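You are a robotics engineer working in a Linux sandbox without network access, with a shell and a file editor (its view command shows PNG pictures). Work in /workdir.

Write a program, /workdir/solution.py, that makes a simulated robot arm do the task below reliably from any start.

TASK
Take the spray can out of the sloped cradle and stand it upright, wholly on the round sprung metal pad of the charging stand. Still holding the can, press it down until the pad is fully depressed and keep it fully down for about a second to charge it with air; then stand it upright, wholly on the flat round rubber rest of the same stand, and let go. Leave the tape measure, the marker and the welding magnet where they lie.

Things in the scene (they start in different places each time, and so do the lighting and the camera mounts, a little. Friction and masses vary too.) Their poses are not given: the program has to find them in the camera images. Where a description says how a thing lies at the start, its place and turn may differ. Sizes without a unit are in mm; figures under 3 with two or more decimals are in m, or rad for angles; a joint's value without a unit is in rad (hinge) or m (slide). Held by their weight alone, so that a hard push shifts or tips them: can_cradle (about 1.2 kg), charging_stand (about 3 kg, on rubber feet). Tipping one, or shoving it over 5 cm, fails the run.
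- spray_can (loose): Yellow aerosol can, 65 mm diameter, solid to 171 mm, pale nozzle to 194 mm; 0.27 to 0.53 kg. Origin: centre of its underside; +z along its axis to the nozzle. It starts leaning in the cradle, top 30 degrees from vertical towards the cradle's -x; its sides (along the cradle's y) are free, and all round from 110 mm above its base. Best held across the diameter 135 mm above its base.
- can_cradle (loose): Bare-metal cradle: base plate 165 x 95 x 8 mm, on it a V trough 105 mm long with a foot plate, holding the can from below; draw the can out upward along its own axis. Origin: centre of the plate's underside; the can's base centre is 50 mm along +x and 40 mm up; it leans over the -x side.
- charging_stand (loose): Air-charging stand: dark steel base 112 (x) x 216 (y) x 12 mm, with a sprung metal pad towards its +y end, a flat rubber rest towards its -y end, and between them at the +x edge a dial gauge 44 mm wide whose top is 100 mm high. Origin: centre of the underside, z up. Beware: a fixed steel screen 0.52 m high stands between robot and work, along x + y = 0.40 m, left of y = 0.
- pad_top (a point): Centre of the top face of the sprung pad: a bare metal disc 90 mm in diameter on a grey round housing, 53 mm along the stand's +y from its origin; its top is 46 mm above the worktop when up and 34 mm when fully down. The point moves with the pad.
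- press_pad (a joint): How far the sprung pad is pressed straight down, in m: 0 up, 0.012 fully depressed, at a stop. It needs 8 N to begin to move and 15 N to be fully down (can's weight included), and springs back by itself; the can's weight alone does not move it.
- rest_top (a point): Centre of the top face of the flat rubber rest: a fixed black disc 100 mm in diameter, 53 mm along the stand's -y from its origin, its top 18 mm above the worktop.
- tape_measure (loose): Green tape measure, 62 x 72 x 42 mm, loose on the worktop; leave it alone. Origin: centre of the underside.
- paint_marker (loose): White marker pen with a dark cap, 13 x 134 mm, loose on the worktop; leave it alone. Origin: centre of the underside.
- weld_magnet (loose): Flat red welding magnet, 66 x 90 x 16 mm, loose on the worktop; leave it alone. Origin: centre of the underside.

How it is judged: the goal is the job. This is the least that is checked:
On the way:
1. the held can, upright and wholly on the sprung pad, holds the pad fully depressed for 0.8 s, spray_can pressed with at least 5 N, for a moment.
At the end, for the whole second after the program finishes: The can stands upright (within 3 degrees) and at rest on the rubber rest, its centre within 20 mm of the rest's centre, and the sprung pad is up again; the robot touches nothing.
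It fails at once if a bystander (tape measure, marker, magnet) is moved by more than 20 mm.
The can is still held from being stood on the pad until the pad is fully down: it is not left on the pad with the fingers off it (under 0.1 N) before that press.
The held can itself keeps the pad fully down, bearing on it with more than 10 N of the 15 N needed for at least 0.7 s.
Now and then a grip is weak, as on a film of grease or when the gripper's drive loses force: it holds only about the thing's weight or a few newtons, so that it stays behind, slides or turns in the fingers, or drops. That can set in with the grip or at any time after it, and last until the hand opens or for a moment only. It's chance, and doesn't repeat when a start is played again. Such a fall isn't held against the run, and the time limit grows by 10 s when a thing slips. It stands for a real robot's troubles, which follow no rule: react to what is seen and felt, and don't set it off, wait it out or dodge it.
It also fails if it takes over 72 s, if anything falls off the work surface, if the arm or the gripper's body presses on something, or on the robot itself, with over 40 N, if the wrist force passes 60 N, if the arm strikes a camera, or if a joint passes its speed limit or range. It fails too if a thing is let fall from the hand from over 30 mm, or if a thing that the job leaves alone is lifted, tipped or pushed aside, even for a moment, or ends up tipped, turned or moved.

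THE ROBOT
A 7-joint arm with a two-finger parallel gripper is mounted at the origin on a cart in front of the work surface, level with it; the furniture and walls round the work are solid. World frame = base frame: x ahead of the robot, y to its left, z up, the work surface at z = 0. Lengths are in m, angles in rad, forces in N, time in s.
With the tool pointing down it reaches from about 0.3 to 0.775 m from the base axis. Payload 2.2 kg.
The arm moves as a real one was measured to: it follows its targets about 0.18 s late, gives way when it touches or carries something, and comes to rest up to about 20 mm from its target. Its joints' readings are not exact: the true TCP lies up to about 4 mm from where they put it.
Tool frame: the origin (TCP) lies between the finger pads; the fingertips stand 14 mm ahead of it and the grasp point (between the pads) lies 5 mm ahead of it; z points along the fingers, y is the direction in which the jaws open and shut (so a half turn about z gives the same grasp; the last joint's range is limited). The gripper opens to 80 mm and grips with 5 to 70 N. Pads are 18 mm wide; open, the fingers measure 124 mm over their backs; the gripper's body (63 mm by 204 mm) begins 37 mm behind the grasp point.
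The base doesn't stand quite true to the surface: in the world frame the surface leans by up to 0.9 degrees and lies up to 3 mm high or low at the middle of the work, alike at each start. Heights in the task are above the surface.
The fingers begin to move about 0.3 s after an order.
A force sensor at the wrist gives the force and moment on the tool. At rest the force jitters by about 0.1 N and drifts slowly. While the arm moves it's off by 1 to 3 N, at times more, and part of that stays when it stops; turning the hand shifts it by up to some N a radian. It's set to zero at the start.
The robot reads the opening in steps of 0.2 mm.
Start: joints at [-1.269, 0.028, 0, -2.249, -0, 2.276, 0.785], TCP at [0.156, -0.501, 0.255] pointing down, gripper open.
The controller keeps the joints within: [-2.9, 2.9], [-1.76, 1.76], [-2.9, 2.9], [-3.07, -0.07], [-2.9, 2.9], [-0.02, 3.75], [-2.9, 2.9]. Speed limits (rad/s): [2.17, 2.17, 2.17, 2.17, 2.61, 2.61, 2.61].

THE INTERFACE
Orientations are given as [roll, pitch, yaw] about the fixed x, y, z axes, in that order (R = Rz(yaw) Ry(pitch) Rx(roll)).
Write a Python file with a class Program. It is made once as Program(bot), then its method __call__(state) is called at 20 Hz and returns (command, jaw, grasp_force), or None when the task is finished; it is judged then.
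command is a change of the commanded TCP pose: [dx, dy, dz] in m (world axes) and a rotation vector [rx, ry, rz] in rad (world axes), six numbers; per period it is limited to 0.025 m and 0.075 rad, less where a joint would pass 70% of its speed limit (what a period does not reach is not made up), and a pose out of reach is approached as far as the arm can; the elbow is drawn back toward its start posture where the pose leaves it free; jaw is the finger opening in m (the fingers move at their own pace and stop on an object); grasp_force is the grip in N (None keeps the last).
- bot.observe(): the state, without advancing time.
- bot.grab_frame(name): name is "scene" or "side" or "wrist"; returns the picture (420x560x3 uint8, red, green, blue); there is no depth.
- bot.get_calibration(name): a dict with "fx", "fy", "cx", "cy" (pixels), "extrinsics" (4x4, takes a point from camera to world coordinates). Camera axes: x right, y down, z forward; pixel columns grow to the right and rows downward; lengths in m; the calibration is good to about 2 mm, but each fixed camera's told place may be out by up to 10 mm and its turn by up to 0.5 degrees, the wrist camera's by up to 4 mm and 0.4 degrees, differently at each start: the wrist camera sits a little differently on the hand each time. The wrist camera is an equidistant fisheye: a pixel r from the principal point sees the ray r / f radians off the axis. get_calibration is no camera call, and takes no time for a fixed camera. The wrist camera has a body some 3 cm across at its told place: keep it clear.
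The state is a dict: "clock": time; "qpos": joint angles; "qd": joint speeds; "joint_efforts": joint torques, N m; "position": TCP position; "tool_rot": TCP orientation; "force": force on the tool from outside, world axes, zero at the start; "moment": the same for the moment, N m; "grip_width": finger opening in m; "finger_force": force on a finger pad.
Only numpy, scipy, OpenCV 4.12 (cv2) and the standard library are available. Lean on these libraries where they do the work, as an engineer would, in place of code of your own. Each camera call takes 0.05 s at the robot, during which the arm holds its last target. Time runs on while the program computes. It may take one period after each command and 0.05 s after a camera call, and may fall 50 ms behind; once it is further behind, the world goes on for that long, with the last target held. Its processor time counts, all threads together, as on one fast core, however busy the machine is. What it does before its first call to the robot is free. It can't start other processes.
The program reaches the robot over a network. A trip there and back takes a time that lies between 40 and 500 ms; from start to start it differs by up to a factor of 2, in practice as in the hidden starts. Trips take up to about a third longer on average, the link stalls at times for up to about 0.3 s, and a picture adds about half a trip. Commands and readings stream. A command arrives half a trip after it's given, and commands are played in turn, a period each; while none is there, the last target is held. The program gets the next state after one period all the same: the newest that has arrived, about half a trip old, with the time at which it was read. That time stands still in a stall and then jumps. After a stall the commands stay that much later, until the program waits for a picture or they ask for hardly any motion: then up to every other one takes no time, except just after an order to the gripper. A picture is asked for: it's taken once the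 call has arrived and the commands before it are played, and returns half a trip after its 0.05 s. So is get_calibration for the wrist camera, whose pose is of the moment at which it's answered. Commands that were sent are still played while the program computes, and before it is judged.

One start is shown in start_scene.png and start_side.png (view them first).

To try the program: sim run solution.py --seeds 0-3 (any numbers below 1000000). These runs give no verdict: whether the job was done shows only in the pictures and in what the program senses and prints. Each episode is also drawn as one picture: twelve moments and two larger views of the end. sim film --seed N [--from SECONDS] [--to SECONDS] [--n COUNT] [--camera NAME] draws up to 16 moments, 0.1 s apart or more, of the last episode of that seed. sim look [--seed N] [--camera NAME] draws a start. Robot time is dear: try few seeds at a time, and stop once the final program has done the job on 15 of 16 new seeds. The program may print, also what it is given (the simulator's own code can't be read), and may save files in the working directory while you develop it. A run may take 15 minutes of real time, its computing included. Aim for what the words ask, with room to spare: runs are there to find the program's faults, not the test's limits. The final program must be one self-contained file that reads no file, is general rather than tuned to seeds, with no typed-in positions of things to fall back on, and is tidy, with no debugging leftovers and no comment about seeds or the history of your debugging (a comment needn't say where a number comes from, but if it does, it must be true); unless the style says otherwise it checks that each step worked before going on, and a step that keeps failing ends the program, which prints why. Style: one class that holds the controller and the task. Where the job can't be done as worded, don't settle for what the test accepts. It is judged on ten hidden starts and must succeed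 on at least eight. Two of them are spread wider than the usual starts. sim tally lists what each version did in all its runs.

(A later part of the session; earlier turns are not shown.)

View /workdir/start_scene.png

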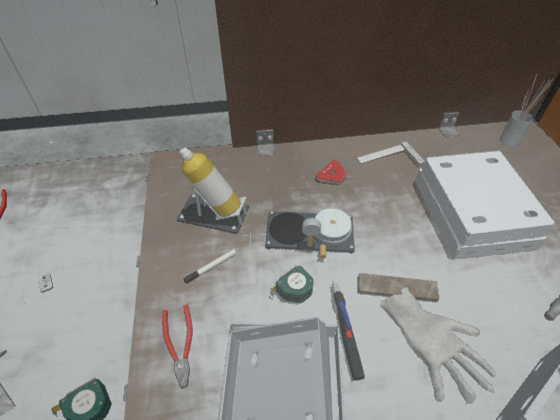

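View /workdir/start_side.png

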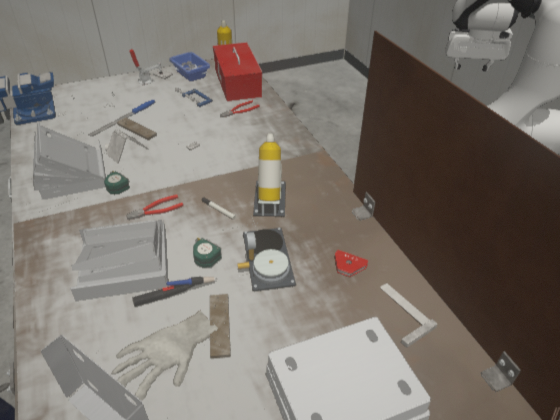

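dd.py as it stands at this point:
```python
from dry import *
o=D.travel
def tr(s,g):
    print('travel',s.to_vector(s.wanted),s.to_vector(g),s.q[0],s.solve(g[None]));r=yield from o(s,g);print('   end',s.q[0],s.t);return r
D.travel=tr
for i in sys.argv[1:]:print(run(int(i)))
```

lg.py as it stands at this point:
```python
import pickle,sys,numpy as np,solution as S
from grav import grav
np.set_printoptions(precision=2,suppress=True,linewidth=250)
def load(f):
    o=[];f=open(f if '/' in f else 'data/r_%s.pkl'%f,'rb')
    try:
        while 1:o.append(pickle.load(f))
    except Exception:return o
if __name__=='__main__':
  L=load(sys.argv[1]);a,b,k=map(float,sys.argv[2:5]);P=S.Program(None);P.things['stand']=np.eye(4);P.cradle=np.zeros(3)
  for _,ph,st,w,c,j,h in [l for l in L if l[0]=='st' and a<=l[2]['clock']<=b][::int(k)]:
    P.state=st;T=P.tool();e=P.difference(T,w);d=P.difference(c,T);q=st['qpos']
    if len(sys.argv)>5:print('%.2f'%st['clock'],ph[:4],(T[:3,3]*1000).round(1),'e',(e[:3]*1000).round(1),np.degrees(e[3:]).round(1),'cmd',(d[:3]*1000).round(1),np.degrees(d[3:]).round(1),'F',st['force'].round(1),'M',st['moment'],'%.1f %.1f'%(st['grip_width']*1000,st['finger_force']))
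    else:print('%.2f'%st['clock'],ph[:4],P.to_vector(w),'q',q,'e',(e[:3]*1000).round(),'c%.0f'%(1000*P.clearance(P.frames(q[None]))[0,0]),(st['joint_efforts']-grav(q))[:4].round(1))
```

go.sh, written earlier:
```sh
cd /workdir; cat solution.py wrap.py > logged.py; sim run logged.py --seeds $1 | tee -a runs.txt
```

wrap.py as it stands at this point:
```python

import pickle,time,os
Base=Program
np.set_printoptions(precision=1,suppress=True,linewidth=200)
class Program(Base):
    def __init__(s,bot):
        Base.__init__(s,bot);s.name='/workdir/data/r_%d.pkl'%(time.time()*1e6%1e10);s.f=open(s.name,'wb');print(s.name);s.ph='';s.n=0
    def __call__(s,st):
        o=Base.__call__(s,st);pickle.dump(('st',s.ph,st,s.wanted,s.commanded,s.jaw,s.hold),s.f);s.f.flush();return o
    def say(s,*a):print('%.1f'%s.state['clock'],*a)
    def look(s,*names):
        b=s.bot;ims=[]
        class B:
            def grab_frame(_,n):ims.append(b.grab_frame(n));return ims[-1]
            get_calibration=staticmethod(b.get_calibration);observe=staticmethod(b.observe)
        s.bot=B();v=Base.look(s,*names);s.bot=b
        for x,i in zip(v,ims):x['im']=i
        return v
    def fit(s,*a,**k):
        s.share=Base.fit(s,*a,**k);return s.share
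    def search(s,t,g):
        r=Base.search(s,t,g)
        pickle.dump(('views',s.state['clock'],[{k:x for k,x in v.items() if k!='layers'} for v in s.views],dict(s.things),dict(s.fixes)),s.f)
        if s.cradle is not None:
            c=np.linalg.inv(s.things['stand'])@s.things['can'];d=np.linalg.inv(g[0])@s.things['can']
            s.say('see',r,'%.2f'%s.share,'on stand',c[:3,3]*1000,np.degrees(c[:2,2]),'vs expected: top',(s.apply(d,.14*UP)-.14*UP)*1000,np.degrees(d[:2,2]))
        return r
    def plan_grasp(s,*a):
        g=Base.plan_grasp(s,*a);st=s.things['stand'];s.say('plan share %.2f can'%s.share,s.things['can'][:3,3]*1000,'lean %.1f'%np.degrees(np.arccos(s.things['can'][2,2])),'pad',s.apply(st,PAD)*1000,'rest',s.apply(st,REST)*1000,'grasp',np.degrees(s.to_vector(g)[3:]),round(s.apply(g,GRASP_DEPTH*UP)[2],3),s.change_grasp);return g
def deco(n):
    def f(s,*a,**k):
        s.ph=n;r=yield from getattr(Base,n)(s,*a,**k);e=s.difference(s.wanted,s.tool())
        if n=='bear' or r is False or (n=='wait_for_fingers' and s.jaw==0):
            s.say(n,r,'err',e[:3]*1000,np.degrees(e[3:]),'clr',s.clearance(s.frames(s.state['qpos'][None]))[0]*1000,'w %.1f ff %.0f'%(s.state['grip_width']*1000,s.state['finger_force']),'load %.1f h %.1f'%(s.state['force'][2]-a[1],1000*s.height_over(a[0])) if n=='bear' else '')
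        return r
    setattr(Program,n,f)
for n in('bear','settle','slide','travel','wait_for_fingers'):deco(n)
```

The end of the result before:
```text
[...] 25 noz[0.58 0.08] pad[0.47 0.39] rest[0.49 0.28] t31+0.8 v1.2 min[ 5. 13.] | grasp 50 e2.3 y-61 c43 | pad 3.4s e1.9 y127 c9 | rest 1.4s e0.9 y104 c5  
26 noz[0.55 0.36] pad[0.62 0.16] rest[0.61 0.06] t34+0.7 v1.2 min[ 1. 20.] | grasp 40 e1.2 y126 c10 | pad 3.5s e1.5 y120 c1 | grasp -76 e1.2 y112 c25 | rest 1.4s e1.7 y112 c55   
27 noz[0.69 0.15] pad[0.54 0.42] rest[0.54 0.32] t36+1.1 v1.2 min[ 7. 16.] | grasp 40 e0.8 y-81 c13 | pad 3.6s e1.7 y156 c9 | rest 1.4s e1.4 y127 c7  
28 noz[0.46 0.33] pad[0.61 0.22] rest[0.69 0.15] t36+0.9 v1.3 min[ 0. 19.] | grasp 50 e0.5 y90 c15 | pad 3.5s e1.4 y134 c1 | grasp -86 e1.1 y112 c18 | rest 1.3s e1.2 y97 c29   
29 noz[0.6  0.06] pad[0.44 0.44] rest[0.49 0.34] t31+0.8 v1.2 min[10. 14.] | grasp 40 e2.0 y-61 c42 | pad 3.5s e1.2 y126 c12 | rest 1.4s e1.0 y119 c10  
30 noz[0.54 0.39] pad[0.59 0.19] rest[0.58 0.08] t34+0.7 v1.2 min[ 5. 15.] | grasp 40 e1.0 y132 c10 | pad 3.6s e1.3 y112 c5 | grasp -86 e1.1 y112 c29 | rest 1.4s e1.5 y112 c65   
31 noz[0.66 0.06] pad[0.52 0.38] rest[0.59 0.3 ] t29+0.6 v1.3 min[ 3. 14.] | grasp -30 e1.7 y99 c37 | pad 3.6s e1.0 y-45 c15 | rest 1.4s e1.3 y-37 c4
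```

```bash
cd /workdir; sed -i "s/s.share=Base.fit(s,\*a,\*\*k);return s.share/r=Base.fit(s,*a,**k);s.share=max(s.share,r);return r/; s/        r=Base.search(s,t,g)/        s.share=0;r=Base.search(s,t,g)/" wrap.py; sh go.sh 0-3
```

```bash
cd /workdir; export OMP_NUM_THREADS=1 OPENBLAS_NUM_THREADS=1; sed -i 's/s.q\[0\]/s.q/g' dd.py; python3 dd.py 23 8 21
```

```text
seed 0: ran (43.2 s, 2.13 s of it while the program computed)
  peaks (forces smoothed over 0.04 s; joint_speed as a share of its limit): {'wrist_N': 21.35, 'joint_speed': 0.5}
  printed:
    /workdir/data/r_34375888.pkl
    6.3 plan share 0.84 can [492.1 448.4  47.5] lean 30.7 pad [541.2 209.4  46.8] rest [624.1 144.   17.5] grasp [105.  -0.  50.] 0.143 True
    11.6 wait_for_fingers None err [ 0.8  0.8 -1.5] [-0.2 -0.   0.3] clr [17.3 18. ] w 64.2 ff 70 
    15.2 see True 0.71 on stand [-5.2 61.4 69.1] [ 0.1 -1.8] vs expected: top [ 0.7 -0.7 -1.5] [ 0.3 -0.2]
    20.2 bear True err [-1.8  1.1  0. ] [0.5 0.4 0. ] clr [ 9.4 18.3] w 64.2 ff 70 load 4.9 h -7.3
    Changing the grasp on the pad, to reach the rest clear of the screen.
    23.7 see True 0.85 on stand [ 2.8 54.7 50.4] [-0.6 -0.7] vs expected: top [-0.7  0.9  4.7] [ 0.4 -0.7]
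    23.7 plan share 0.85 can [543.1 213.7  53.7] lean 1.5 pad [542.6 210.4  49.2] rest [625.4 144.9  19.9] grasp [127.5   0.  -86. ] 0.135 False
    34.3 wait_for_fingers None err [ 1.1 -0.4  1.4] [ 0.3 -0.  -0.2] clr [ 7.4 55.4] w 64.0 ff 70 
    37.0 see True 0.75 on stand [ -2.3 -56.3  41.2] [-0.1  0.8] vs expected: top [ 1.2 -1.  -2.6] [0.2 0. ]
    39.3 bear True err [-1.   0.6  0. ] [-0.4 -0.1  0.1] clr [29.1 69.8] w 64.0 ff 70 load -7.8 h 3.2
    41.9 see True 0.77 on stand [  1.  -54.2  22.6] [-0.2 -0.5] vs expected: top [ 1.1 -0.4  1.4] [ 0.2 -0.1]
    Done: the can is charged and stands on the rest.
seed 1: ran (43.55 s, 2.29 s of it while the program computed)
  peaks (forces smoothed over 0.04 s; joint_speed as a share of its limit): {'wrist_N': 20.96, 'joint_speed': 0.5}
  printed:
    /workdir/data/r_34361084.pkl
    6.9 plan share 0.86 can [527.4 215.2  44.5] lean 31.0 pad [408.8 475.8  48.8] rest [451.7 379.2  19.5] grasp [-60.  -0.  40.] 0.143 False
    19.6 wait_for_fingers None err [ 0.7  0.2 -0.6] [ 0.  -0.2 -0.1] clr [ 6.4 32.5] w 64.2 ff 70 
    26.8 see True 0.82 on stand [-5.1 50.3 69.8] [0.7 0.7] vs expected: top [0.8 0.3 0.7] [-0.3  0.3]
    31.9 bear True err [-0.5 -1.1  0. ] [-0.2 -0.2  0.3] clr [ 5.7 75.9] w 64.2 ff 70 load -1.2 h -5.3
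    37.1 see True 0.73 on stand [ -4.5 -52.7  47.7] [-0.4 -0.4] vs expected: top [ 0.4 -0.4  0.2] [-0.1  0.3]
    39.5 bear True err [-0.8 -0.5  0. ] [-0.1  0.4 -0. ] clr [15.8 64.8] w 64.2 ff 70 load -6.9 h 8.4
    42.2 see True 0.87 on stand [  0.8 -53.2  24.7] [ 0.1 -0.6] vs expected: top [ 0.9 -1.8 -1.7] [ 0.8 -0.4]
    Done: the can is charged and stands on the rest.
seed 2: ran (16.07 s, 1.51 s of it while the program computed)
  peaks (forces smoothed over 0.04 s; joint_speed as a share of its limit): {'wrist_N': 1.3, 'joint_speed': 0.5}
  printed:
    /workdir/data/r_34422023.pkl
    6.1 plan share 0.89 can [409.4 381.3  45.1] lean 30.6 pad [668.1 214.1  44.2] rest [655.  109.2  15.1] grasp [45.  0. 30.] 0.143 True
    The can did not come with the hand.
    14.5 see True 0.98 on stand [-277.5  187.1   45.1] [  8.  -27.7] vs expected: top [-0.5 -0.8  0.2] [-0.2 -0.3]
    Giving up: no grasp of the can keeps the arm clear of the screen and the bench
seed 3: ran (40.61 s, 2.15 s of it while the program computed)
  peaks (forces smoothed over 0.04 s; joint_speed as a share of its limit): {'wrist_N': 20.27, 'joint_speed': 0.5}
  printed:
    /workdir/data/r_34362759.pkl
    6.7 plan share 0.88 can [510.7 190.   45. ] lean 31.1 pad [403.8 448.8  49.3] rest [408.1 343.1  20.5] grasp [-45.  -0.  40.] 0.143 False
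    18.8 wait_for_fingers None err [ 0.9  0.1 -1.2] [ 0.1 -0.  -0.2] clr [10.7 20.2] w 64.2 ff 70 
    25.0 see True 0.80 on stand [-5.2 48.2 71.6] [0.4 1. ] vs expected: top [ 0.8  0.1 -1. ] [-0.5  0.8]
    29.5 bear True err [ 0.3 -0.9  0. ] [ 0.1 -0.2  0.2] clr [ 6.7 75.2] w 64.2 ff 70 load 1.1 h -6.6
    33.9 see True 0.67 on stand [ -0.  -49.7  44.6] [-0.1 -0.5] vs expected: top [ 0.3 -0.1 -3.4] [ 0.4 -0.5]
    36.7 bear True err [0.6 0.5 0. ] [ 0.1 -0.   0.1] clr [18.2 61.1] w 64.2 ff 70 load -3.6 h 3.1
    39.2 see True 0.82 on stand [  0.3 -52.1  24. ] [-0.1 -1.1] vs expected: top [ 0.8 -1.3  2.9] [-0.  -1.3]
    Done: the can is charged and stands on the rest.
seed 0 drawn, picture: /workdir/pics/film_18_0.png
seed 1 drawn, picture: /workdir/pics/film_18_1.png
seed 2 drawn, picture: /workdir/pics/film_18_2.png
seed 3 drawn, picture: /workdir/pics/film_18_3.png
4 run
```

```text
travel [ 0.16 -0.5   0.26 -1.24  0.02  0.  ] [ 0.59  0.25  0.36  0.    0.   -0.  ] [-1.27  0.03  0.   -2.25  0.    2.28  0.79] (array([[ 0.4 ,  0.28, -0.01, -1.63, -0.02,  1.91,  1.23]]), array([ True]))
   end [-0.11  0.32  0.57 -1.63 -0.2   1.88  1.36] 3.2499999999999964
travel [ 0.59  0.25  0.36 -0.    0.    0.  ] [ 0.59  0.35  0.36  1.4   0.   -0.17] [-0.01  0.32  0.47 -1.62 -0.17  1.9   1.32] (array([[ 0.45,  0.36,  0.05, -1.55,  0.11,  2.01, -0.11]]), array([ True]))
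   end [ 0.14  0.37  0.42 -1.56 -0.06  2.01  0.06] 5.299999999999989
travel [ 0.59  0.35  0.36  1.4   0.   -0.17] [ 0.68  0.12  0.21 -1.21  0.13  1.21] [ 0.17  0.38  0.39 -1.55 -0.03  2.02 -0.03] (array([[-0.44,  0.95,  0.52, -1.28,  0.67,  1.62,  1.71]]), array([ True]))
Giving up: no path keeps the arm clear of the screen and the bench
23 noz[0.66 0.16] pad[0.53 0.46] rest[0.54 0.35] t6+0.9 v1.2 min[  8. 193.] | 
travel [ 0.16 -0.5   0.26 -1.24  0.02  0.  ] [ 0.53  0.22  0.36  0.    0.   -0.  ] [-1.27  0.03  0.   -2.25  0.    2.28  0.79] (array([[ 0.4 ,  0.06, -0.  , -1.93, -0.03,  1.99,  1.23]]), array([ True]))
   end [-0.22  0.06  0.62 -1.93 -0.06  1.97  1.26] 3.149999999999997
travel [ 0.53  0.22  0.36  0.    0.   -0.  ] [ 0.53  0.32  0.36  1.4   0.   -0.17] [-0.13  0.08  0.54 -1.92 -0.07  1.98  1.26] (array([[ 0.49,  0.14,  0.02, -1.86,  0.13,  2.1 , -0.12]]), array([ True]))
   end [ 0.09  0.14  0.44 -1.87  0.04  2.1   0.01] 5.1999999999999895
travel [ 0.53  0.32  0.36  1.4   0.   -0.17] [0.49 0.37 0.24 2.11 0.07 0.35] [ 0.15  0.15  0.38 -1.86  0.06  2.1  -0.08] (array([[ 0.86,  0.35, -0.14, -1.83, -0.34,  2.02, -0.41]]), array([ True]))
   end [ 0.48  0.35  0.27 -1.81 -0.43  1.99 -0.3 ] 6.999999999999983
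travel [0.52 0.32 0.27 2.11 0.07 0.35] [0.58 0.25 0.22 2.36 0.   0.87] [ 0.74  0.3  -0.11 -1.84 -0.37  2.01 -0.49] (array([[ 0.9 ,  0.39, -0.36, -1.99, -1.05,  2.27, -0.21]]), array([ True]))
   end [ 0.81  0.36 -0.25 -1.99 -1.02  2.24 -0.24] 12.700000000000045
Changing the grasp on the pad, to reach the rest clear of the screen.
travel [0.55 0.28 0.25 2.36 0.   0.87] [ 0.57  0.27  0.27  1.96 -0.    0.53] [ 1.    0.31 -0.36 -2.01 -0.99  2.17 -0.24] (array([[ 0.77,  0.38, -0.22, -1.76, -0.5 ,  1.99, -0.34]]), array([ True]))
   end [ 0.85  0.37 -0.3  -1.79 -0.49  2.02 -0.38] 22.350000000000183
travel [ 0.58  0.25  0.22  1.96 -0.    0.53] [ 0.6   0.14  0.2   1.83 -0.    0.52] [ 0.79  0.45 -0.29 -1.82 -0.5   2.14 -0.33] (array([[ 0.58,  0.42, -0.25, -1.9 , -0.55,  2.19, -0.31]]), array([ True]))
   end [ 0.65  0.4  -0.31 -1.92 -0.51  2.22 -0.34] 26.950000000000248
Done: the can is charged and stands on the rest.
8 noz[0.5  0.33] pad[0.58 0.24] rest[0.61 0.14] t32+0.6 v1.2 min[-2.  1.] | grasp 50 e0.6 y120 c11 | pad 3.5s e1.6 y135 c1 | grasp 30 e0.6 y112 c12 | rest 1.5s e0.7 y104 c-2
travel [ 0.16 -0.5   0.26 -1.24  0.02  0.  ] [ 0.58  0.2   0.36  0.    0.   -0.  ] [-1.27  0.03  0.   -2.25  0.    2.28  0.79] (array([[ 0.33,  0.2 , -0.  , -1.74, -0.02,  1.94,  1.16]]), array([ True]))
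   end [-0.2   0.25  0.57 -1.72 -0.15  1.89  1.28] 3.149999999999997
travel [ 0.58  0.2   0.36  0.    0.   -0.  ] [ 0.58  0.3   0.36  1.4   0.   -0.17] [-0.12  0.23  0.5  -1.73 -0.14  1.93  1.24] (array([[ 0.4 ,  0.26,  0.05, -1.68,  0.12,  2.04, -0.18]]), array([ True]))
   end [ 0.05  0.28  0.43 -1.69 -0.02  2.05 -0.02] 5.1999999999999895
travel [ 0.58  0.3   0.36  1.4   0.   -0.17] [ 0.64  0.04  0.23  1.81 -0.08 -0.9 ] [ 0.09  0.28  0.39 -1.68  0.01  2.05 -0.11] (array([[-0.48,  0.61,  0.39, -1.63,  0.63,  1.82, -1.43]]), array([ True]))
   end [-0.32  0.56  0.19 -1.62  0.71  1.74 -1.44] 7.99999999999998
travel [ 0.64  0.04  0.28  1.81 -0.08 -0.9 ] [ 0.51  0.44  0.23  2.09  0.   -0.38] [-0.48  0.54  0.38 -1.63  0.65  1.76 -1.39] (array([[ 0.47,  0.48,  0.19, -1.73,  0.35,  2.21, -0.85]]), array([ True]))
   end [ 0.33  0.48  0.34 -1.75  0.27  2.22 -0.83] 18.800000000000132
travel [ 0.51  0.44  0.22  2.09  0.   -0.38] [ 0.57  0.36  0.2  -0.26  0.   -0.38] [ 0.44  0.5   0.22 -1.73  0.33  2.22 -0.85] (array([[ 0.8 ,  0.46, -0.22, -1.89, -0.38,  2.56,  1.99]]), array([ True]))
   end [ 1.    0.48 -0.43 -1.91 -0.2   2.57  1.81] 29.15000000000028
Done: the can is charged and stands on the rest.
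21 noz[0.63 0.07] pad[0.51 0.44] rest[0.58 0.36] t38+0.5 v1.4 min[ 1. 16.] | grasp -22 e0.8 y103 c10 | pad 3.6s e1.7 y119 c7 | rest 1.4s e1.6 y-15 c1
```

```bash
cd /workdir; python3 lg.py 34422023 8 14 3; python3 lg.py 34361084 27 41 4 f
```

View /workdir/pics/film_18_1.png

```text
8.01 trav [0.45 0.29 0.25 0.86 0.43 0.19] q [ 0.25  0.23  0.23 -1.96  0.24  1.87  0.26] e [ 3. -1.  7.] c22 [ 0.2 -1.7 -0.6  1.8]
8.15 trav [0.45 0.29 0.25 0.86 0.43 0.19] q [ 0.25  0.24  0.22 -1.96  0.25  1.86  0.27] e [-0. -2.  1.] c20 [ 0.3 -1.8 -0.6  2.5]
8.30 trav [0.45 0.29 0.25 0.86 0.43 0.19] q [ 0.26  0.24  0.22 -1.96  0.25  1.86  0.28] e [-1. -2.  0.] c20 [ 0.1 -1.2 -0.8  2.4]
8.93 slid [0.45 0.29 0.25 0.86 0.43 0.19] q [ 0.28  0.24  0.2  -1.96  0.25  1.85  0.28] e [-1. -0.  2.] c21 [-0.1 -1.1 -0.9  2.3]
9.07 slid [0.45 0.29 0.24 0.86 0.43 0.19] q [ 0.28  0.24  0.2  -1.96  0.25  1.85  0.28] e [ 2. -2.  9.] c21 [ 0.1 -0.8 -0.9  2.1]
9.22 slid [0.44 0.29 0.23 0.86 0.43 0.19] q [ 0.28  0.24  0.2  -1.96  0.25  1.85  0.28] e [ 5. -5. 18.] c21 [ 0.3  0.4 -0.7  0.7]
9.38 slid [0.44 0.3  0.22 0.86 0.43 0.19] q [ 0.29  0.25  0.19 -1.96  0.25  1.86  0.28] e [ 7. -6. 25.] c20 [ 0.2  0.7 -0.8 -0.7]
9.52 slid [0.44 0.3  0.21 0.86 0.43 0.19] q [ 0.3   0.26  0.19 -1.98  0.26  1.88  0.28] e [ 7. -7. 25.] c17 [ 0.   0.1 -0.9  0.1]
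9.62 slid [0.43 0.3  0.2  0.86 0.43 0.19] q [ 0.31  0.26  0.19 -2.    0.26  1.91  0.28] e [ 7. -8. 27.] c14 [-0.  -0.3 -0.9  0.4]
9.82 slid [0.43 0.31 0.19 0.86 0.43 0.19] q [ 0.32  0.28  0.19 -2.02  0.27  1.94  0.28] e [ 6. -7. 22.] c7 [-0.6 -1.5 -1.3  1.2]
9.97 slid [0.43 0.31 0.18 0.86 0.43 0.19] q [ 0.33  0.29  0.19 -2.03  0.27  1.96  0.28] e [ 7. -8. 24.] c5 [ 0.2  0.1 -0.7 -0.1]
10.12 slid [0.42 0.31 0.18 0.86 0.43 0.19] q [ 0.33  0.29  0.19 -2.04  0.27  1.98  0.29] e [ 5. -7. 20.] c2 [ 0.2  1.3 -0.8 -1.3]
10.28 sett [0.42 0.31 0.18 0.86 0.43 0.19] q [ 0.34  0.3   0.19 -2.04  0.27  1.99  0.29] e [ 5. -4. 18.] c2 [ 0.3  3.2 -0.8 -2.8]
10.43 sett [0.42 0.31 0.18 0.86 0.43 0.19] q [ 0.35  0.3   0.18 -2.04  0.27  1.99  0.29] e [ 4. -2. 17.] c2 [ 0.2  3.5 -0.9 -3. ]
10.57 sett [0.42 0.31 0.18 0.86 0.43 0.19] q [ 0.35  0.3   0.18 -2.04  0.27  1.99  0.29] e [ 4. -1. 17.] c2 [ 0.   3.4 -0.9 -2.9]
10.72 wait [0.42 0.31 0.18 0.86 0.43 0.19] q [ 0.35  0.3   0.18 -2.04  0.28  1.99  0.29] e [ 4. -1. 17.] c2 [ 0.1  3.6 -0.9 -3. ]
10.88 wait [0.42 0.31 0.18 0.86 0.43 0.19] q [ 0.35  0.3   0.18 -2.04  0.28  1.99  0.29] e [ 4. -1. 16.] c2 [ 0.3  3.9 -0.8 -3.4]
11.03 wait [0.42 0.31 0.18 0.86 0.43 0.19] q [ 0.36  0.3   0.18 -2.04  0.28  1.99  0.29] e [ 4. -1. 16.] c2 [ 0.3  3.9 -0.8 -3.4]
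11.17 wait [0.42 0.31 0.18 0.86 0.43 0.19] q [ 0.36  0.3   0.17 -2.04  0.28  1.99  0.29] e [ 4. -1. 16.] c1 [ 0.3  3.9 -0.8 -3.4]
11.32 wait [0.42 0.31 0.18 0.86 0.43 0.19] q [ 0.36  0.3   0.17 -2.04  0.28  1.99  0.29] e [ 4. -1. 16.] c1 [ 0.4  3.9 -0.7 -3.4]
11.47 wait [0.42 0.31 0.18 0.86 0.43 0.19] q [ 0.36  0.3   0.17 -2.04  0.28  1.99  0.29] e [ 4. -1. 16.] c1 [ 0.4  3.9 -0.7 -3.4]
11.62 wait [0.42 0.31 0.18 0.86 0.43 0.19] q [ 0.36  0.3   0.17 -2.04  0.28  1.99  0.29] e [ 4. -1. 16.] c1 [ 0.4  3.8 -0.7 -3.3]
11.77 wait [0.42 0.31 0.18 0.86 0.43 0.19] q [ 0.37  0.3   0.16 -2.04  0.28  1.99  0.29] e [ 4. -1. 15.] c1 [ 0.5  3.8 -0.6 -3.3]
11.93 wait [0.42 0.31 0.18 0.86 0.43 0.19] q [ 0.37  0.3   0.16 -2.04  0.28  1.99  0.29] e [ 4. -1. 15.] c1 [ 0.5  3.7 -0.6 -3.3]
12.07 wait [0.42 0.31 0.18 0.86 0.43 0.19] q [ 0.37  0.3   0.16 -2.04  0.28  1.99  0.29] e [ 4. -1. 15.] c1 [ 0.5  3.7 -0.6 -3.3]
12.22 wait [0.42 0.31 0.18 0.86 0.43 0.19] q [ 0.37  0.3   0.16 -2.04  0.28  1.99  0.29] e [ 4. -1. 15.] c1 [ 0.5  3.7 -0.6 -3.2]
12.37 wait [0.42 0.31 0.18 0.86 0.43 0.19] q [ 0.37  0.3   0.16 -2.04  0.28  1.99  0.29] e [ 4. -1. 15.] c1 [ 0.5  3.7 -0.6 -3.2]
12.53 wait [0.42 0.31 0.18 0.86 0.43 0.19] q [ 0.37  0.3   0.16 -2.04  0.28  1.99  0.29] e [ 4. -1. 15.] c1 [ 0.5  3.6 -0.6 -3.2]
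12.67 wait [0.42 0.31 0.18 0.86 0.43 0.19] q [ 0.38  0.3   0.15 -2.04  0.28  1.99  0.29] e [ 4. -1. 15.] c1 [ 0.5  3.6 -0.6 -3.2]
12.82 slid [0.43 0.31 0.18 0.86 0.43 0.19] q [ 0.38  0.3   0.15 -2.04  0.28  1.99  0.29] e [ 2.  0. 10.] c1 [ 0.5  3.6 -0.6 -3.2]
12.97 slid [0.43 0.3  0.19 0.86 0.43 0.19] q [ 0.38  0.3   0.15 -2.04  0.28  1.99  0.29] e [-3.  4. -3.] c1 [ 0.5  3.5 -0.6 -3.1]
13.12 slid [0.44 0.3  0.21 0.86 0.43 0.19] q [ 0.38  0.3   0.15 -2.04  0.28  1.99  0.29] e [ -7.   7. -17.] c1 [-0.3  1.6 -1.2 -1.2]
13.27 slid [0.44 0.3  0.22 0.86 0.43 0.19] q [ 0.38  0.3   0.15 -2.03  0.28  1.99  0.29] e [-12.  11. -30.] c2 [-1.7 -2.3 -2.3  2.4]
13.42 slid [0.45 0.29 0.24 0.86 0.43 0.19] q [ 0.38  0.3   0.13 -2.02  0.28  1.96  0.29] e [-14.  10. -39.] c4 [-1.4 -4.5 -1.   3.3]
13.57 slid [0.45 0.29 0.25 0.86 0.43 0.19] q [ 0.38  0.29  0.12 -2.    0.28  1.92  0.28] e [-13.   9. -37.] c9 [-1.5 -3.5 -0.8  2.6]
13.72 slid [0.45 0.29 0.25 0.86 0.43 0.19] q [ 0.38  0.27  0.11 -1.97  0.28  1.88  0.28] e [ -8.   6. -21.] c16 [-1.6 -2.5 -1.   2.2]
13.88 slid [0.45 0.29 0.25 0.86 0.43 0.19] q [ 0.37  0.26  0.11 -1.95  0.28  1.85  0.28] e [-4.  3. -7.] c21 [-1.3 -1.7 -0.7  1.6]
27.02 slid [409.9 468.7 220.4] e [-2.8 -2.3  3.5] [-0.8  0.5 -0.1] cmd [7.5 5.9 3.4] [ 1.5 -0.7 -0.4] F [ 2.3  1.4 -8.4] M [-0.93 -1.38  0.02] 64.2 70.0
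27.23 sett [410.1 468.4 220. ] e [-2.4 -2.4  8.5] [-1.   0.3 -0.1] cmd [ 7.4  6.4 -3. ] [ 1.8 -0.6 -0.4] F [ 2.2  1.3 -8.5] M [-0.92 -1.36  0.03] 64.2 70.0
27.42 sett [409.7 468.  215.5] e [-2.8 -2.8  4. ] [-1.   0.6  0. ] cmd [8.  7.  1.3] [ 1.9 -0.8 -0.5] F [ 2.3  1.7 -7.7] M [-0.9  -1.37  0.04] 64.2 70.0
27.62 sett [409.3 467.5 206.7] e [-3.3 -3.3 -4.8] [-0.9  1.1  0.1] cmd [ 8.3  7.  14.5] [ 1.9 -2.  -0.7] F [ 2.5  1.4 -8.5] M [-0.95 -1.45  0.02] 64.2 70.0
27.82 sett [409.3 467.5 205. ] e [-3.2 -3.3 -6.5] [-0.9  1.1  0.1] cmd [ 9.1  7.9 19. ] [ 2.2 -2.7 -0.8] F [ 2.1  1.5 -8. ] M [-0.95 -1.42  0.05] 64.2 70.0
28.02 sett [410.3 469.  205.4] e [-2.2 -1.8 -6.1] [-0.6  0.7  0. ] cmd [ 9.   7.3 20.4] [ 2.2 -2.6 -0.7] F [ 2.4  1.7 -8.3] M [-0.94 -1.41  0.02] 64.2 70.0
28.23 sett [411.5 470.5 207.4] e [-1.1 -0.3 -4.2] [-0.3  0.2 -0.1] cmd [ 7.8  5.1 21.1] [ 2.  -1.8 -0.3] F [ 2.8  1.5 -8.4] M [-0.95 -1.39  0.03] 64.2 70.0
28.43 sett [412.2 471.2 209.7] e [-0.3  0.4 -1.9] [ 0.  -0.1 -0.1] cmd [ 7.1  4.3 20.4] [ 1.6 -1.2 -0.4] F [ 2.3  0.9 -8.3] M [-0.96 -1.36  0.02] 64.2 70.0
28.62 bear [413.2 471.4 211.3] e [0.7 0.6 3.8] [ 0.2 -0.3 -0.1] cmd [ 6.4  5.  10.3] [ 1.6 -0.7 -0.3] F [ 2.3  1.1 -8.6] M [-0.97 -1.36  0.03] 64.2 70.0
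28.82 bear [413.9 471.4 211.7] e [1.4 0.7 8.2] [ 0.2 -0.3 -0.2] cmd [4.7 4.5 3.3] [ 1.6 -1.2 -0.4] F [ 2.3  1.4 -8.7] M [-0.97 -1.36  0.03] 64.2 70.0
29.02 bear [413.9 471.4 210.5] e [ 1.4  0.6 11. ] [ 0.2 -0.3 -0.2] cmd [ 3.8  4.  -0.2] [ 1.5 -1.3 -0.5] F [ 2.6  1.6 -8.2] M [-0.96 -1.34  0.04] 64.2 70.0
29.23 bear [413.3 471.3 206.6] e [ 0.8  0.5 11. ] [ 0.2 -0.2  0. ] cmd [ 4.1  4.  -0.3] [ 1.5 -1.4 -0.6] F [ 2.   1.8 -8.5] M [-0.97 -1.36  0.03] 64.2 70.0
29.43 bear [413.  471.7 204.3] e [ 0.5  0.9 12.8] [ 0.3 -0.1 -0.1] cmd [ 4.1  2.9 -5.2] [ 1.1 -1.5 -0.4] F [ 2.   0.7 -4.1] M [-0.99 -0.87  0.13] 64.2 70.0
29.62 bear [413.1 471.6 204.2] e [ 0.6  0.8 16.7] [ 0.3 -0.1 -0.1] cmd [  3.7   2.3 -12. ] [ 0.9 -1.5 -0.2] F [ 1.9  0.7 -2. ] M [-0.84 -0.54  0.14] 64.2 70.0
29.82 bear [413.  471.8 203.4] e [ 0.4  1.  19.8] [ 0.2 -0.1 -0.1] cmd [  3.5   1.7 -17.8] [ 0.9 -1.3 -0.2] F [ 2.3  1.1 -0.7] M [-0.6  -0.49  0.07] 64.2 70.0
30.02 bear [412.9 471.9 200. ] e [ 0.4  1.2 20.5] [ 0.1 -0.2 -0.1] cmd [  3.2   1.2 -20.6] [ 1.1 -1.  -0.3] F [2.7 1.3 1.1] M [-0.45 -0.32  0.04] 64.2 70.0
30.23 bear [413.  472.  196.4] e [ 0.5  1.2 20.9] [ 0.2 -0.  -0.2] cmd [  2.8   0.5 -23.7] [ 0.9 -1.1 -0.2] F [2.8 1.4 2.9] M [-0.36 -0.1   0.07] 64.2 70.0
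30.43 bear [413.2 472.  193.6] e [ 0.6  1.2 22.1] [ 0.2  0.1 -0.3] cmd [  2.4  -0.3 -27.1] [ 0.4 -1.4  0.2] F [3.2 1.4 4.6] M [-0.28  0.06  0.07] 64.2 70.0
30.62 bear [413.2 472.1 191.7] e [ 0.6  1.3 24.2] [ 0.3  0.2 -0.3] cmd [  2.   -1.2 -32.7] [ 0.1 -1.5  0.5] F [2.6 0.8 8.4] M [-0.23  0.59  0.17] 64.2 70.0
30.82 bear [413.1 472.1 191.6] e [ 0.5  1.3 26.6] [ 0.2  0.2 -0.3] cmd [  1.6  -2.2 -39.5] [-0.1 -1.4  0.6] F [ 2.9  0.9 11.9] M [0.04 0.97 0.15] 64.2 70.0
31.02 bear [413.1 472.1 191.5] e [ 0.5  1.3 27.1] [ 0.2  0.2 -0.3] cmd [  1.3  -2.6 -42. ] [-0.1 -1.4  0.6] F [ 2.9  1.  15. ] M [0.31 1.35 0.12] 64.2 70.0
31.23 bear [413.  472.1 191.4] e [ 0.5  1.3 25.8] [ 0.2  0.2 -0.3] cmd [  1.1  -2.9 -41.2] [-0.1 -1.4  0.7] F [ 3.1  0.9 17.6] M [0.48 1.6  0.12] 64.2 70.0
31.43 bear [413.  472.1 191.3] e [ 0.5  1.3 24. ] [ 0.2  0.2 -0.3] cmd [  1.   -3.1 -39.5] [-0.2 -1.4  0.7] F [ 3.1  1.  17.8] M [0.49 1.64 0.11] 64.2 70.0
31.62 bear [413.  472.1 191.3] e [ 0.5  1.3 22.2] [ 0.2  0.2 -0.3] cmd [  0.9  -3.4 -37.7] [-0.2 -1.5  0.8] F [ 3.   1.  17.8] M [0.51 1.63 0.12] 64.2 70.0
31.82 bear [413.  472.1 191.3] e [ 0.5  1.3 20.4] [ 0.2  0.2 -0.3] cmd [  0.8  -3.6 -35.9] [-0.3 -1.5  0.9] F [ 3.   1.  17.9] M [0.5  1.63 0.12] 64.2 70.0
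32.02 slid [413.  472.1 191.3] e [ 0.5  1.3 -2.1] [ 0.2  0.2 -0.3] cmd [ -1.6  -7.2 -13.6] [-1.  -0.9  0.9] F [ 3.   1.  17.7] M [0.5  1.63 0.12] 64.2 70.0
32.22 slid [413.1 472.1 191.7] e [ 0.6  1.3 -5.5] [ 0.2  0.2 -0.3] cmd [-1.1 -6.2 -3.3] [-1.5 -0.8  0.4] F [2.7 1.2 8. ] M [-0.1   0.47  0.06] 64.2 70.0
32.42 slid [413.1 472.  192.4] e [ 0.6  1.2 -8.7] [ 0.2  0.1 -0.3] cmd [-0.1 -4.7  7.4] [-1.4 -0.9  0.2] F [3.  2.3 4.3] M [-0.08 -0.05 -0.08] 64.2 70.0
32.62 slid [412.9 471.7 197.7] e [ 0.4  0.9 -5.5] [ 0.3 -0.  -0.1] cmd [ 1.3 -2.8 11.7] [-1.3 -0.9 -0.1] F [2.6 1.6 1.7] M [-0.3  -0.32 -0.04] 64.2 70.0
32.82 slid [412.7 471.3 203.3] e [  0.1   0.5 -11.1] [ 0.4 -0.2  0.2] cmd [ 3.2 -0.6 22.1] [-1.1 -0.7 -0.4] F [ 2.6  1.9 -1.5] M [-0.52 -0.61 -0.02] 64.2 70.0
33.02 slid [412.3 471.2 204.6] e [ -0.2   0.5 -24.9] [ 0.4 -0.2  0.3] cmd [ 4.6 -0.1 40.5] [-0.8 -0.5 -0.7] F [ 2.3  1.6 -8.1] M [-0.97 -1.41  0.01] 64.2 70.0
33.33 trav [411.8 470.6 220.2] e [ -0.2   0.7 -15.7] [ 0.6  0.2 -0. ] cmd [ 4.7  0.3 34.6] [-1.2 -1.3 -0.3] F [ 2.3  1.  -7.6] M [-0.96 -1.38  0.04] 64.2 70.0
33.52 trav [412.3 470.8 235.8] e [  4.6   7.5 -20.2] [ 2.7  1.6 -5. ] cmd [-0.6 -6.4 39.6] [-3.6 -2.9  4.8] F [ 1.6  2.1 -7.8] M [-0.89 -1.34 -0.01] 64.2 70.0
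33.73 trav [409.  467.1 244.7] e [  8.7  15.5 -41.7] [  4.4   4.4 -11.5] cmd [ -4.5 -15.2  60.6] [-4.7 -6.1 12. ] F [ 2.3  2.  -9.2] M [-0.87 -1.45  0.01] 64.2 70.0
33.92 trav [402.6 459.  267.7] e [ 10.3  22.  -46.5] [  3.5   6.7 -17.1] cmd [ -6.3 -22.3  65.3] [-3.6 -8.7 18. ] F [ 1.9  2.1 -8.1] M [-0.59 -1.42  0.02] 64.2 70.0
34.12 trav [394.6 447.7 299.8] e [  8.9  25.1 -30.5] [  1.8   6.8 -20.4] cmd [ -5.2 -25.8  49.7] [-1.9 -8.8 21.3] F [ 2.1  3.3 -7.8] M [-0.21 -1.27  0.03] 64.2 70.0
34.33 trav [386.  433.2 326.8] e [ 4.3 23.3 -6.7] [  0.1   4.7 -20.5] cmd [ -2.4 -25.5  25.2] [-0.1 -6.7 21.3] F [ 2.1  3.5 -6.1] M [ 0.11 -1.03  0.06] 64.2 70.0
34.52 trav [382.  422.6 339.1] e [ 1.3 23.5 13.2] [ -0.7   2.2 -20.6] cmd [ -1.2 -27.5   3.8] [ 0.7 -4.4 21.3] F [ 2.5  6.2 -5.7] M [ 0.37 -0.81  0.06] 64.2 70.0
34.73 trav [378.1 409.7 337. ] e [-4.9 19.3 26.8] [ -1.    0.4 -20.8] cmd [  5.6 -22.4 -10.8] [ 1.3 -3.  21.5] F [ 1.   5.7 -6.2] M [ 0.48 -0.6   0.09] 64.2 70.0
34.92 trav [377.7 398.7 324.4] e [-11.1  14.9  35.5] [  0.5  -1.8 -21.8] cmd [ 14.2 -15.5 -23.4] [-0.2 -0.2 22.5] F [ 0.5  6.5 -5.9] M [ 0.64 -0.51  0.09] 64.2 70.0
35.12 trav [380.7 388.7 303.2] e [-17.6   9.1  38.8] [  2.9  -3.2 -21.7] cmd [ 23.4  -7.1 -25.6] [-2.7  1.5 22.4] F [ 0.2  7.6 -6.2] M [ 0.77 -0.36  0.1 ] 64.2 70.0
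35.33 trav [387.  380.2 281.2] e [-24.7   2.3  41.7] [  5.7  -3.4 -22.1] cmd [ 31.1   0.  -26.8] [-5.9  2.4 22.6] F [-0.9  7.4 -6.9] M [ 0.84 -0.2   0.08] 64.2 70.0
35.52 trav [397.5 375.  256.9] e [-30.   -3.4  38.5] [  7.6  -1.9 -21.2] cmd [ 36.7   6.1 -23.5] [-8.   1.  21.6] F [-1.8  7.8 -5.7] M [ 1.06 -0.08  0.08] 64.2 70.0
35.73 trav [410.5 372.1 230.9] e [-31.2  -8.1  26.3] [  7.7   0.1 -17.7] cmd [ 38.3  11.2 -11.6] [-8.1 -0.9 18. ] F [-3.9  7.3 -7.3] M [1.28 0.14 0.08] 64.2 70.0
35.92 trav [425.6 373.7 210.4] e [-24.7  -8.   12.2] [  5.7   1.1 -11.6] cmd [32.4 11.8  1.7] [-6.  -2.  11.9] F [-5.1  8.4 -6.9] M [1.46 0.36 0.07] 64.2 70.0
36.12 trav [437.6 376.6 198. ] e [-13.9  -5.4   0.5] [ 2.6  0.8 -4.4] cmd [21.8  9.4 13.1] [-2.9 -1.7  4.6] F [-5.   7.  -8.2] M [1.53 0.57 0.08] 64.2 70.0
36.33 trav [442.9 378.7 193.3] e [-8.5 -3.3 -4.2] [ 1.4  0.5 -1.3] cmd [16.2  7.3 18.2] [-2.  -1.4  1.4] F [-5.4  7.3 -8.5] M [1.62 0.69 0.08] 64.2 70.0
36.52 trav [444.9 378.8 194.9] e [-6.6 -3.1 -2.6] [ 0.8  0.2 -0.7] cmd [13.3  7.3 16.7] [-1.  -0.5  0.2] F [-5.3  7.3 -8.4] M [1.55 0.71 0.06] 64.2 70.0
37.34 slid [446.9 378.2 196.9] e [-4.6 -3.5  7. ] [ 0.5 -0.1 -0.6] cmd [12.8  9.1  5.9] [ 0.1 -0.1  0.3] F [-5.4  7.1 -8.1] M [1.55 0.73 0.05] 64.2 70.0
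37.54 slid [448.1 379.6 194.9] e [-3.5 -1.8 12.6] [ 1.2 -0.1 -0.5] cmd [12.4  8.   0.1] [-0.6 -0.1  0.4] F [-5.1  7.5 -7.8] M [1.54 0.72 0.06] 64.2 70.0
37.74 sett [449.5 380.3 186.5] e [-2.1 -1.2  4.2] [ 1.3 -0.1 -0.3] cmd [10.1  6.8  9.6] [-1.4 -0.  -0. ] F [-5.1  7.5 -8.5] M [1.57 0.73 0.06] 64.2 70.0
37.94 sett [449.1 379.4 180.3] e [-2.5 -2.1 -2. ] [ 0.9  0.  -0.4] cmd [10.8  8.  16.2] [-1.3 -0.1  0. ] F [-5.5  7.7 -8.1] M [1.59 0.74 0.05] 64.2 70.0
38.14 sett [448.5 379.7 180.7] e [-3.1 -1.8 -1.6] [ 0.7  0.  -0.4] cmd [12.5  8.6 16.6] [-1.4 -0.1  0.2] F [-5.5  7.5 -7.9] M [1.57 0.73 0.04] 64.2 70.0
38.34 sett [449.1 380.3 182.3] e [-2.5 -1.1  0. ] [ 0.5 -0.  -0.2] cmd [12.9  8.6 15.2] [-1.5 -0.1  0.1] F [-5.   7.1 -8.1] M [1.57 0.73 0.05] 64.2 70.0
38.54 bear [450.2 380.9 183.3] e [-1.4 -0.5  3. ] [ 0.4 -0.  -0. ] cmd [13.   8.7 11.3] [-1.  -0.1  0.1] F [-4.9  7.3 -8.1] M [1.57 0.73 0.05] 64.2 70.0
38.73 bear [451.  381.3 183. ] e [-0.6 -0.2  6.7] [0.2 0.  0. ] cmd [12.4  8.5  6.8] [-0.6 -0.3  0.2] F [-5.1  7.4 -7.8] M [1.59 0.73 0.05] 64.2 70.0
38.94 bear [451.6 381.7 179.7] e [0.  0.3 7.4] [ 0.3 -0.   0. ] cmd [10.3  7.1  5.4] [-0.5 -0.6 -0.1] F [-5.5  7.6 -8. ] M [1.58 0.74 0.05] 64.2 70.0
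39.13 bear [452.4 382.  175.5] e [0.8 0.5 6.3] [ 0.3 -0.1  0.1] cmd [8.5 5.9 5.3] [-0.6 -0.5 -0.2] F [-6.5  5.9 -1.8] M [ 0.44  0.89 -0.14] 64.2 70.0
39.34 bear [452.4 382.1 175.6] e [0.8 0.6 8.6] [ 0.2 -0.3  0. ] cmd [7.5 4.8 0.6] [-0.7 -0.   0.2] F [-5.8  7.2 -4.2] M [ 1.06  0.78 -0.  ] 64.2 70.0
39.54 wait [452.3 382.1 175.5] e [ 0.6  0.7 -0.1] [ 0.1 -0.4  0. ] cmd [6.7 4.  8.2] [-0.8  0.5  0.3] F [-5.9  7.  -1.9] M [0.78 0.73 0.  ] 64.2 70.0
39.74 wait [452.5 382.1 175.6] e [ 0.9  0.6 -0. ] [ 0.1 -0.3  0.1] cmd [5.8 3.5 8.4] [-0.9  0.5  0.2] F [-4.9  7.9 -5.5] M [1.44 0.53 0.13] 64.2 70.0
39.85 wait [452.2 382.1 175.6] e [0.6 0.6 0. ] [ 0.2 -0.1  0.1] cmd [6.1 3.4 8. ] [-0.9  0.4  0.2] F [-5.3  7.6 -6.4] M [1.45 0.58 0.1 ] 64.2 70.0
40.14 wait [452.6 381.9 176.6] e [0.9 0.4 1. ] [-0.1 -0.2  0.2] cmd [6.1 3.8 5.9] [-0.5  0.4  0.2] F [-5.5  7.3 -3.2] M [0.93 0.5  0.05] 79.7 0.0
40.34 slid [452.6 381.8 177. ] e [ 1.4 -0.8 -0.9] [-0.1 -0.2  0.2] cmd [5.8 5.4 8.8] [-0.6  0.4  0.1] F [-5.5  7.4 -2.9] M [0.94 0.48 0.05] 79.9 0.0
40.54 slid [452.8 381.9 177.4] e [  4.5  -7.7 -15.7] [-0.  -0.2  0.2] cmd [ 2.4 13.  27.5] [-0.9  0.6 -0.3] F [-5.5  7.5 -3.2] M [0.94 0.48 0.05] 79.9 0.0
40.74 slid [452.4 383.5 178.7] e [  7.6 -14.6 -32.7] [ 0.1 -0.2  0.3] cmd [-0.9 20.1 45. ] [-1.   0.6 -0.4] F [-5.3  7.1 -4. ] M [0.95 0.49 0.06] 79.9 0.0
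40.93 slid [450.6 391.1 191.3] e [  9.4 -15.6 -38.2] [ 0.3 -0.2  0.3] cmd [-3.3 20.9 50.8] [-1.2  0.7 -0.5] F [-5.5  6.9 -3.1] M [0.93 0.47 0.06] 79.9 0.0
```

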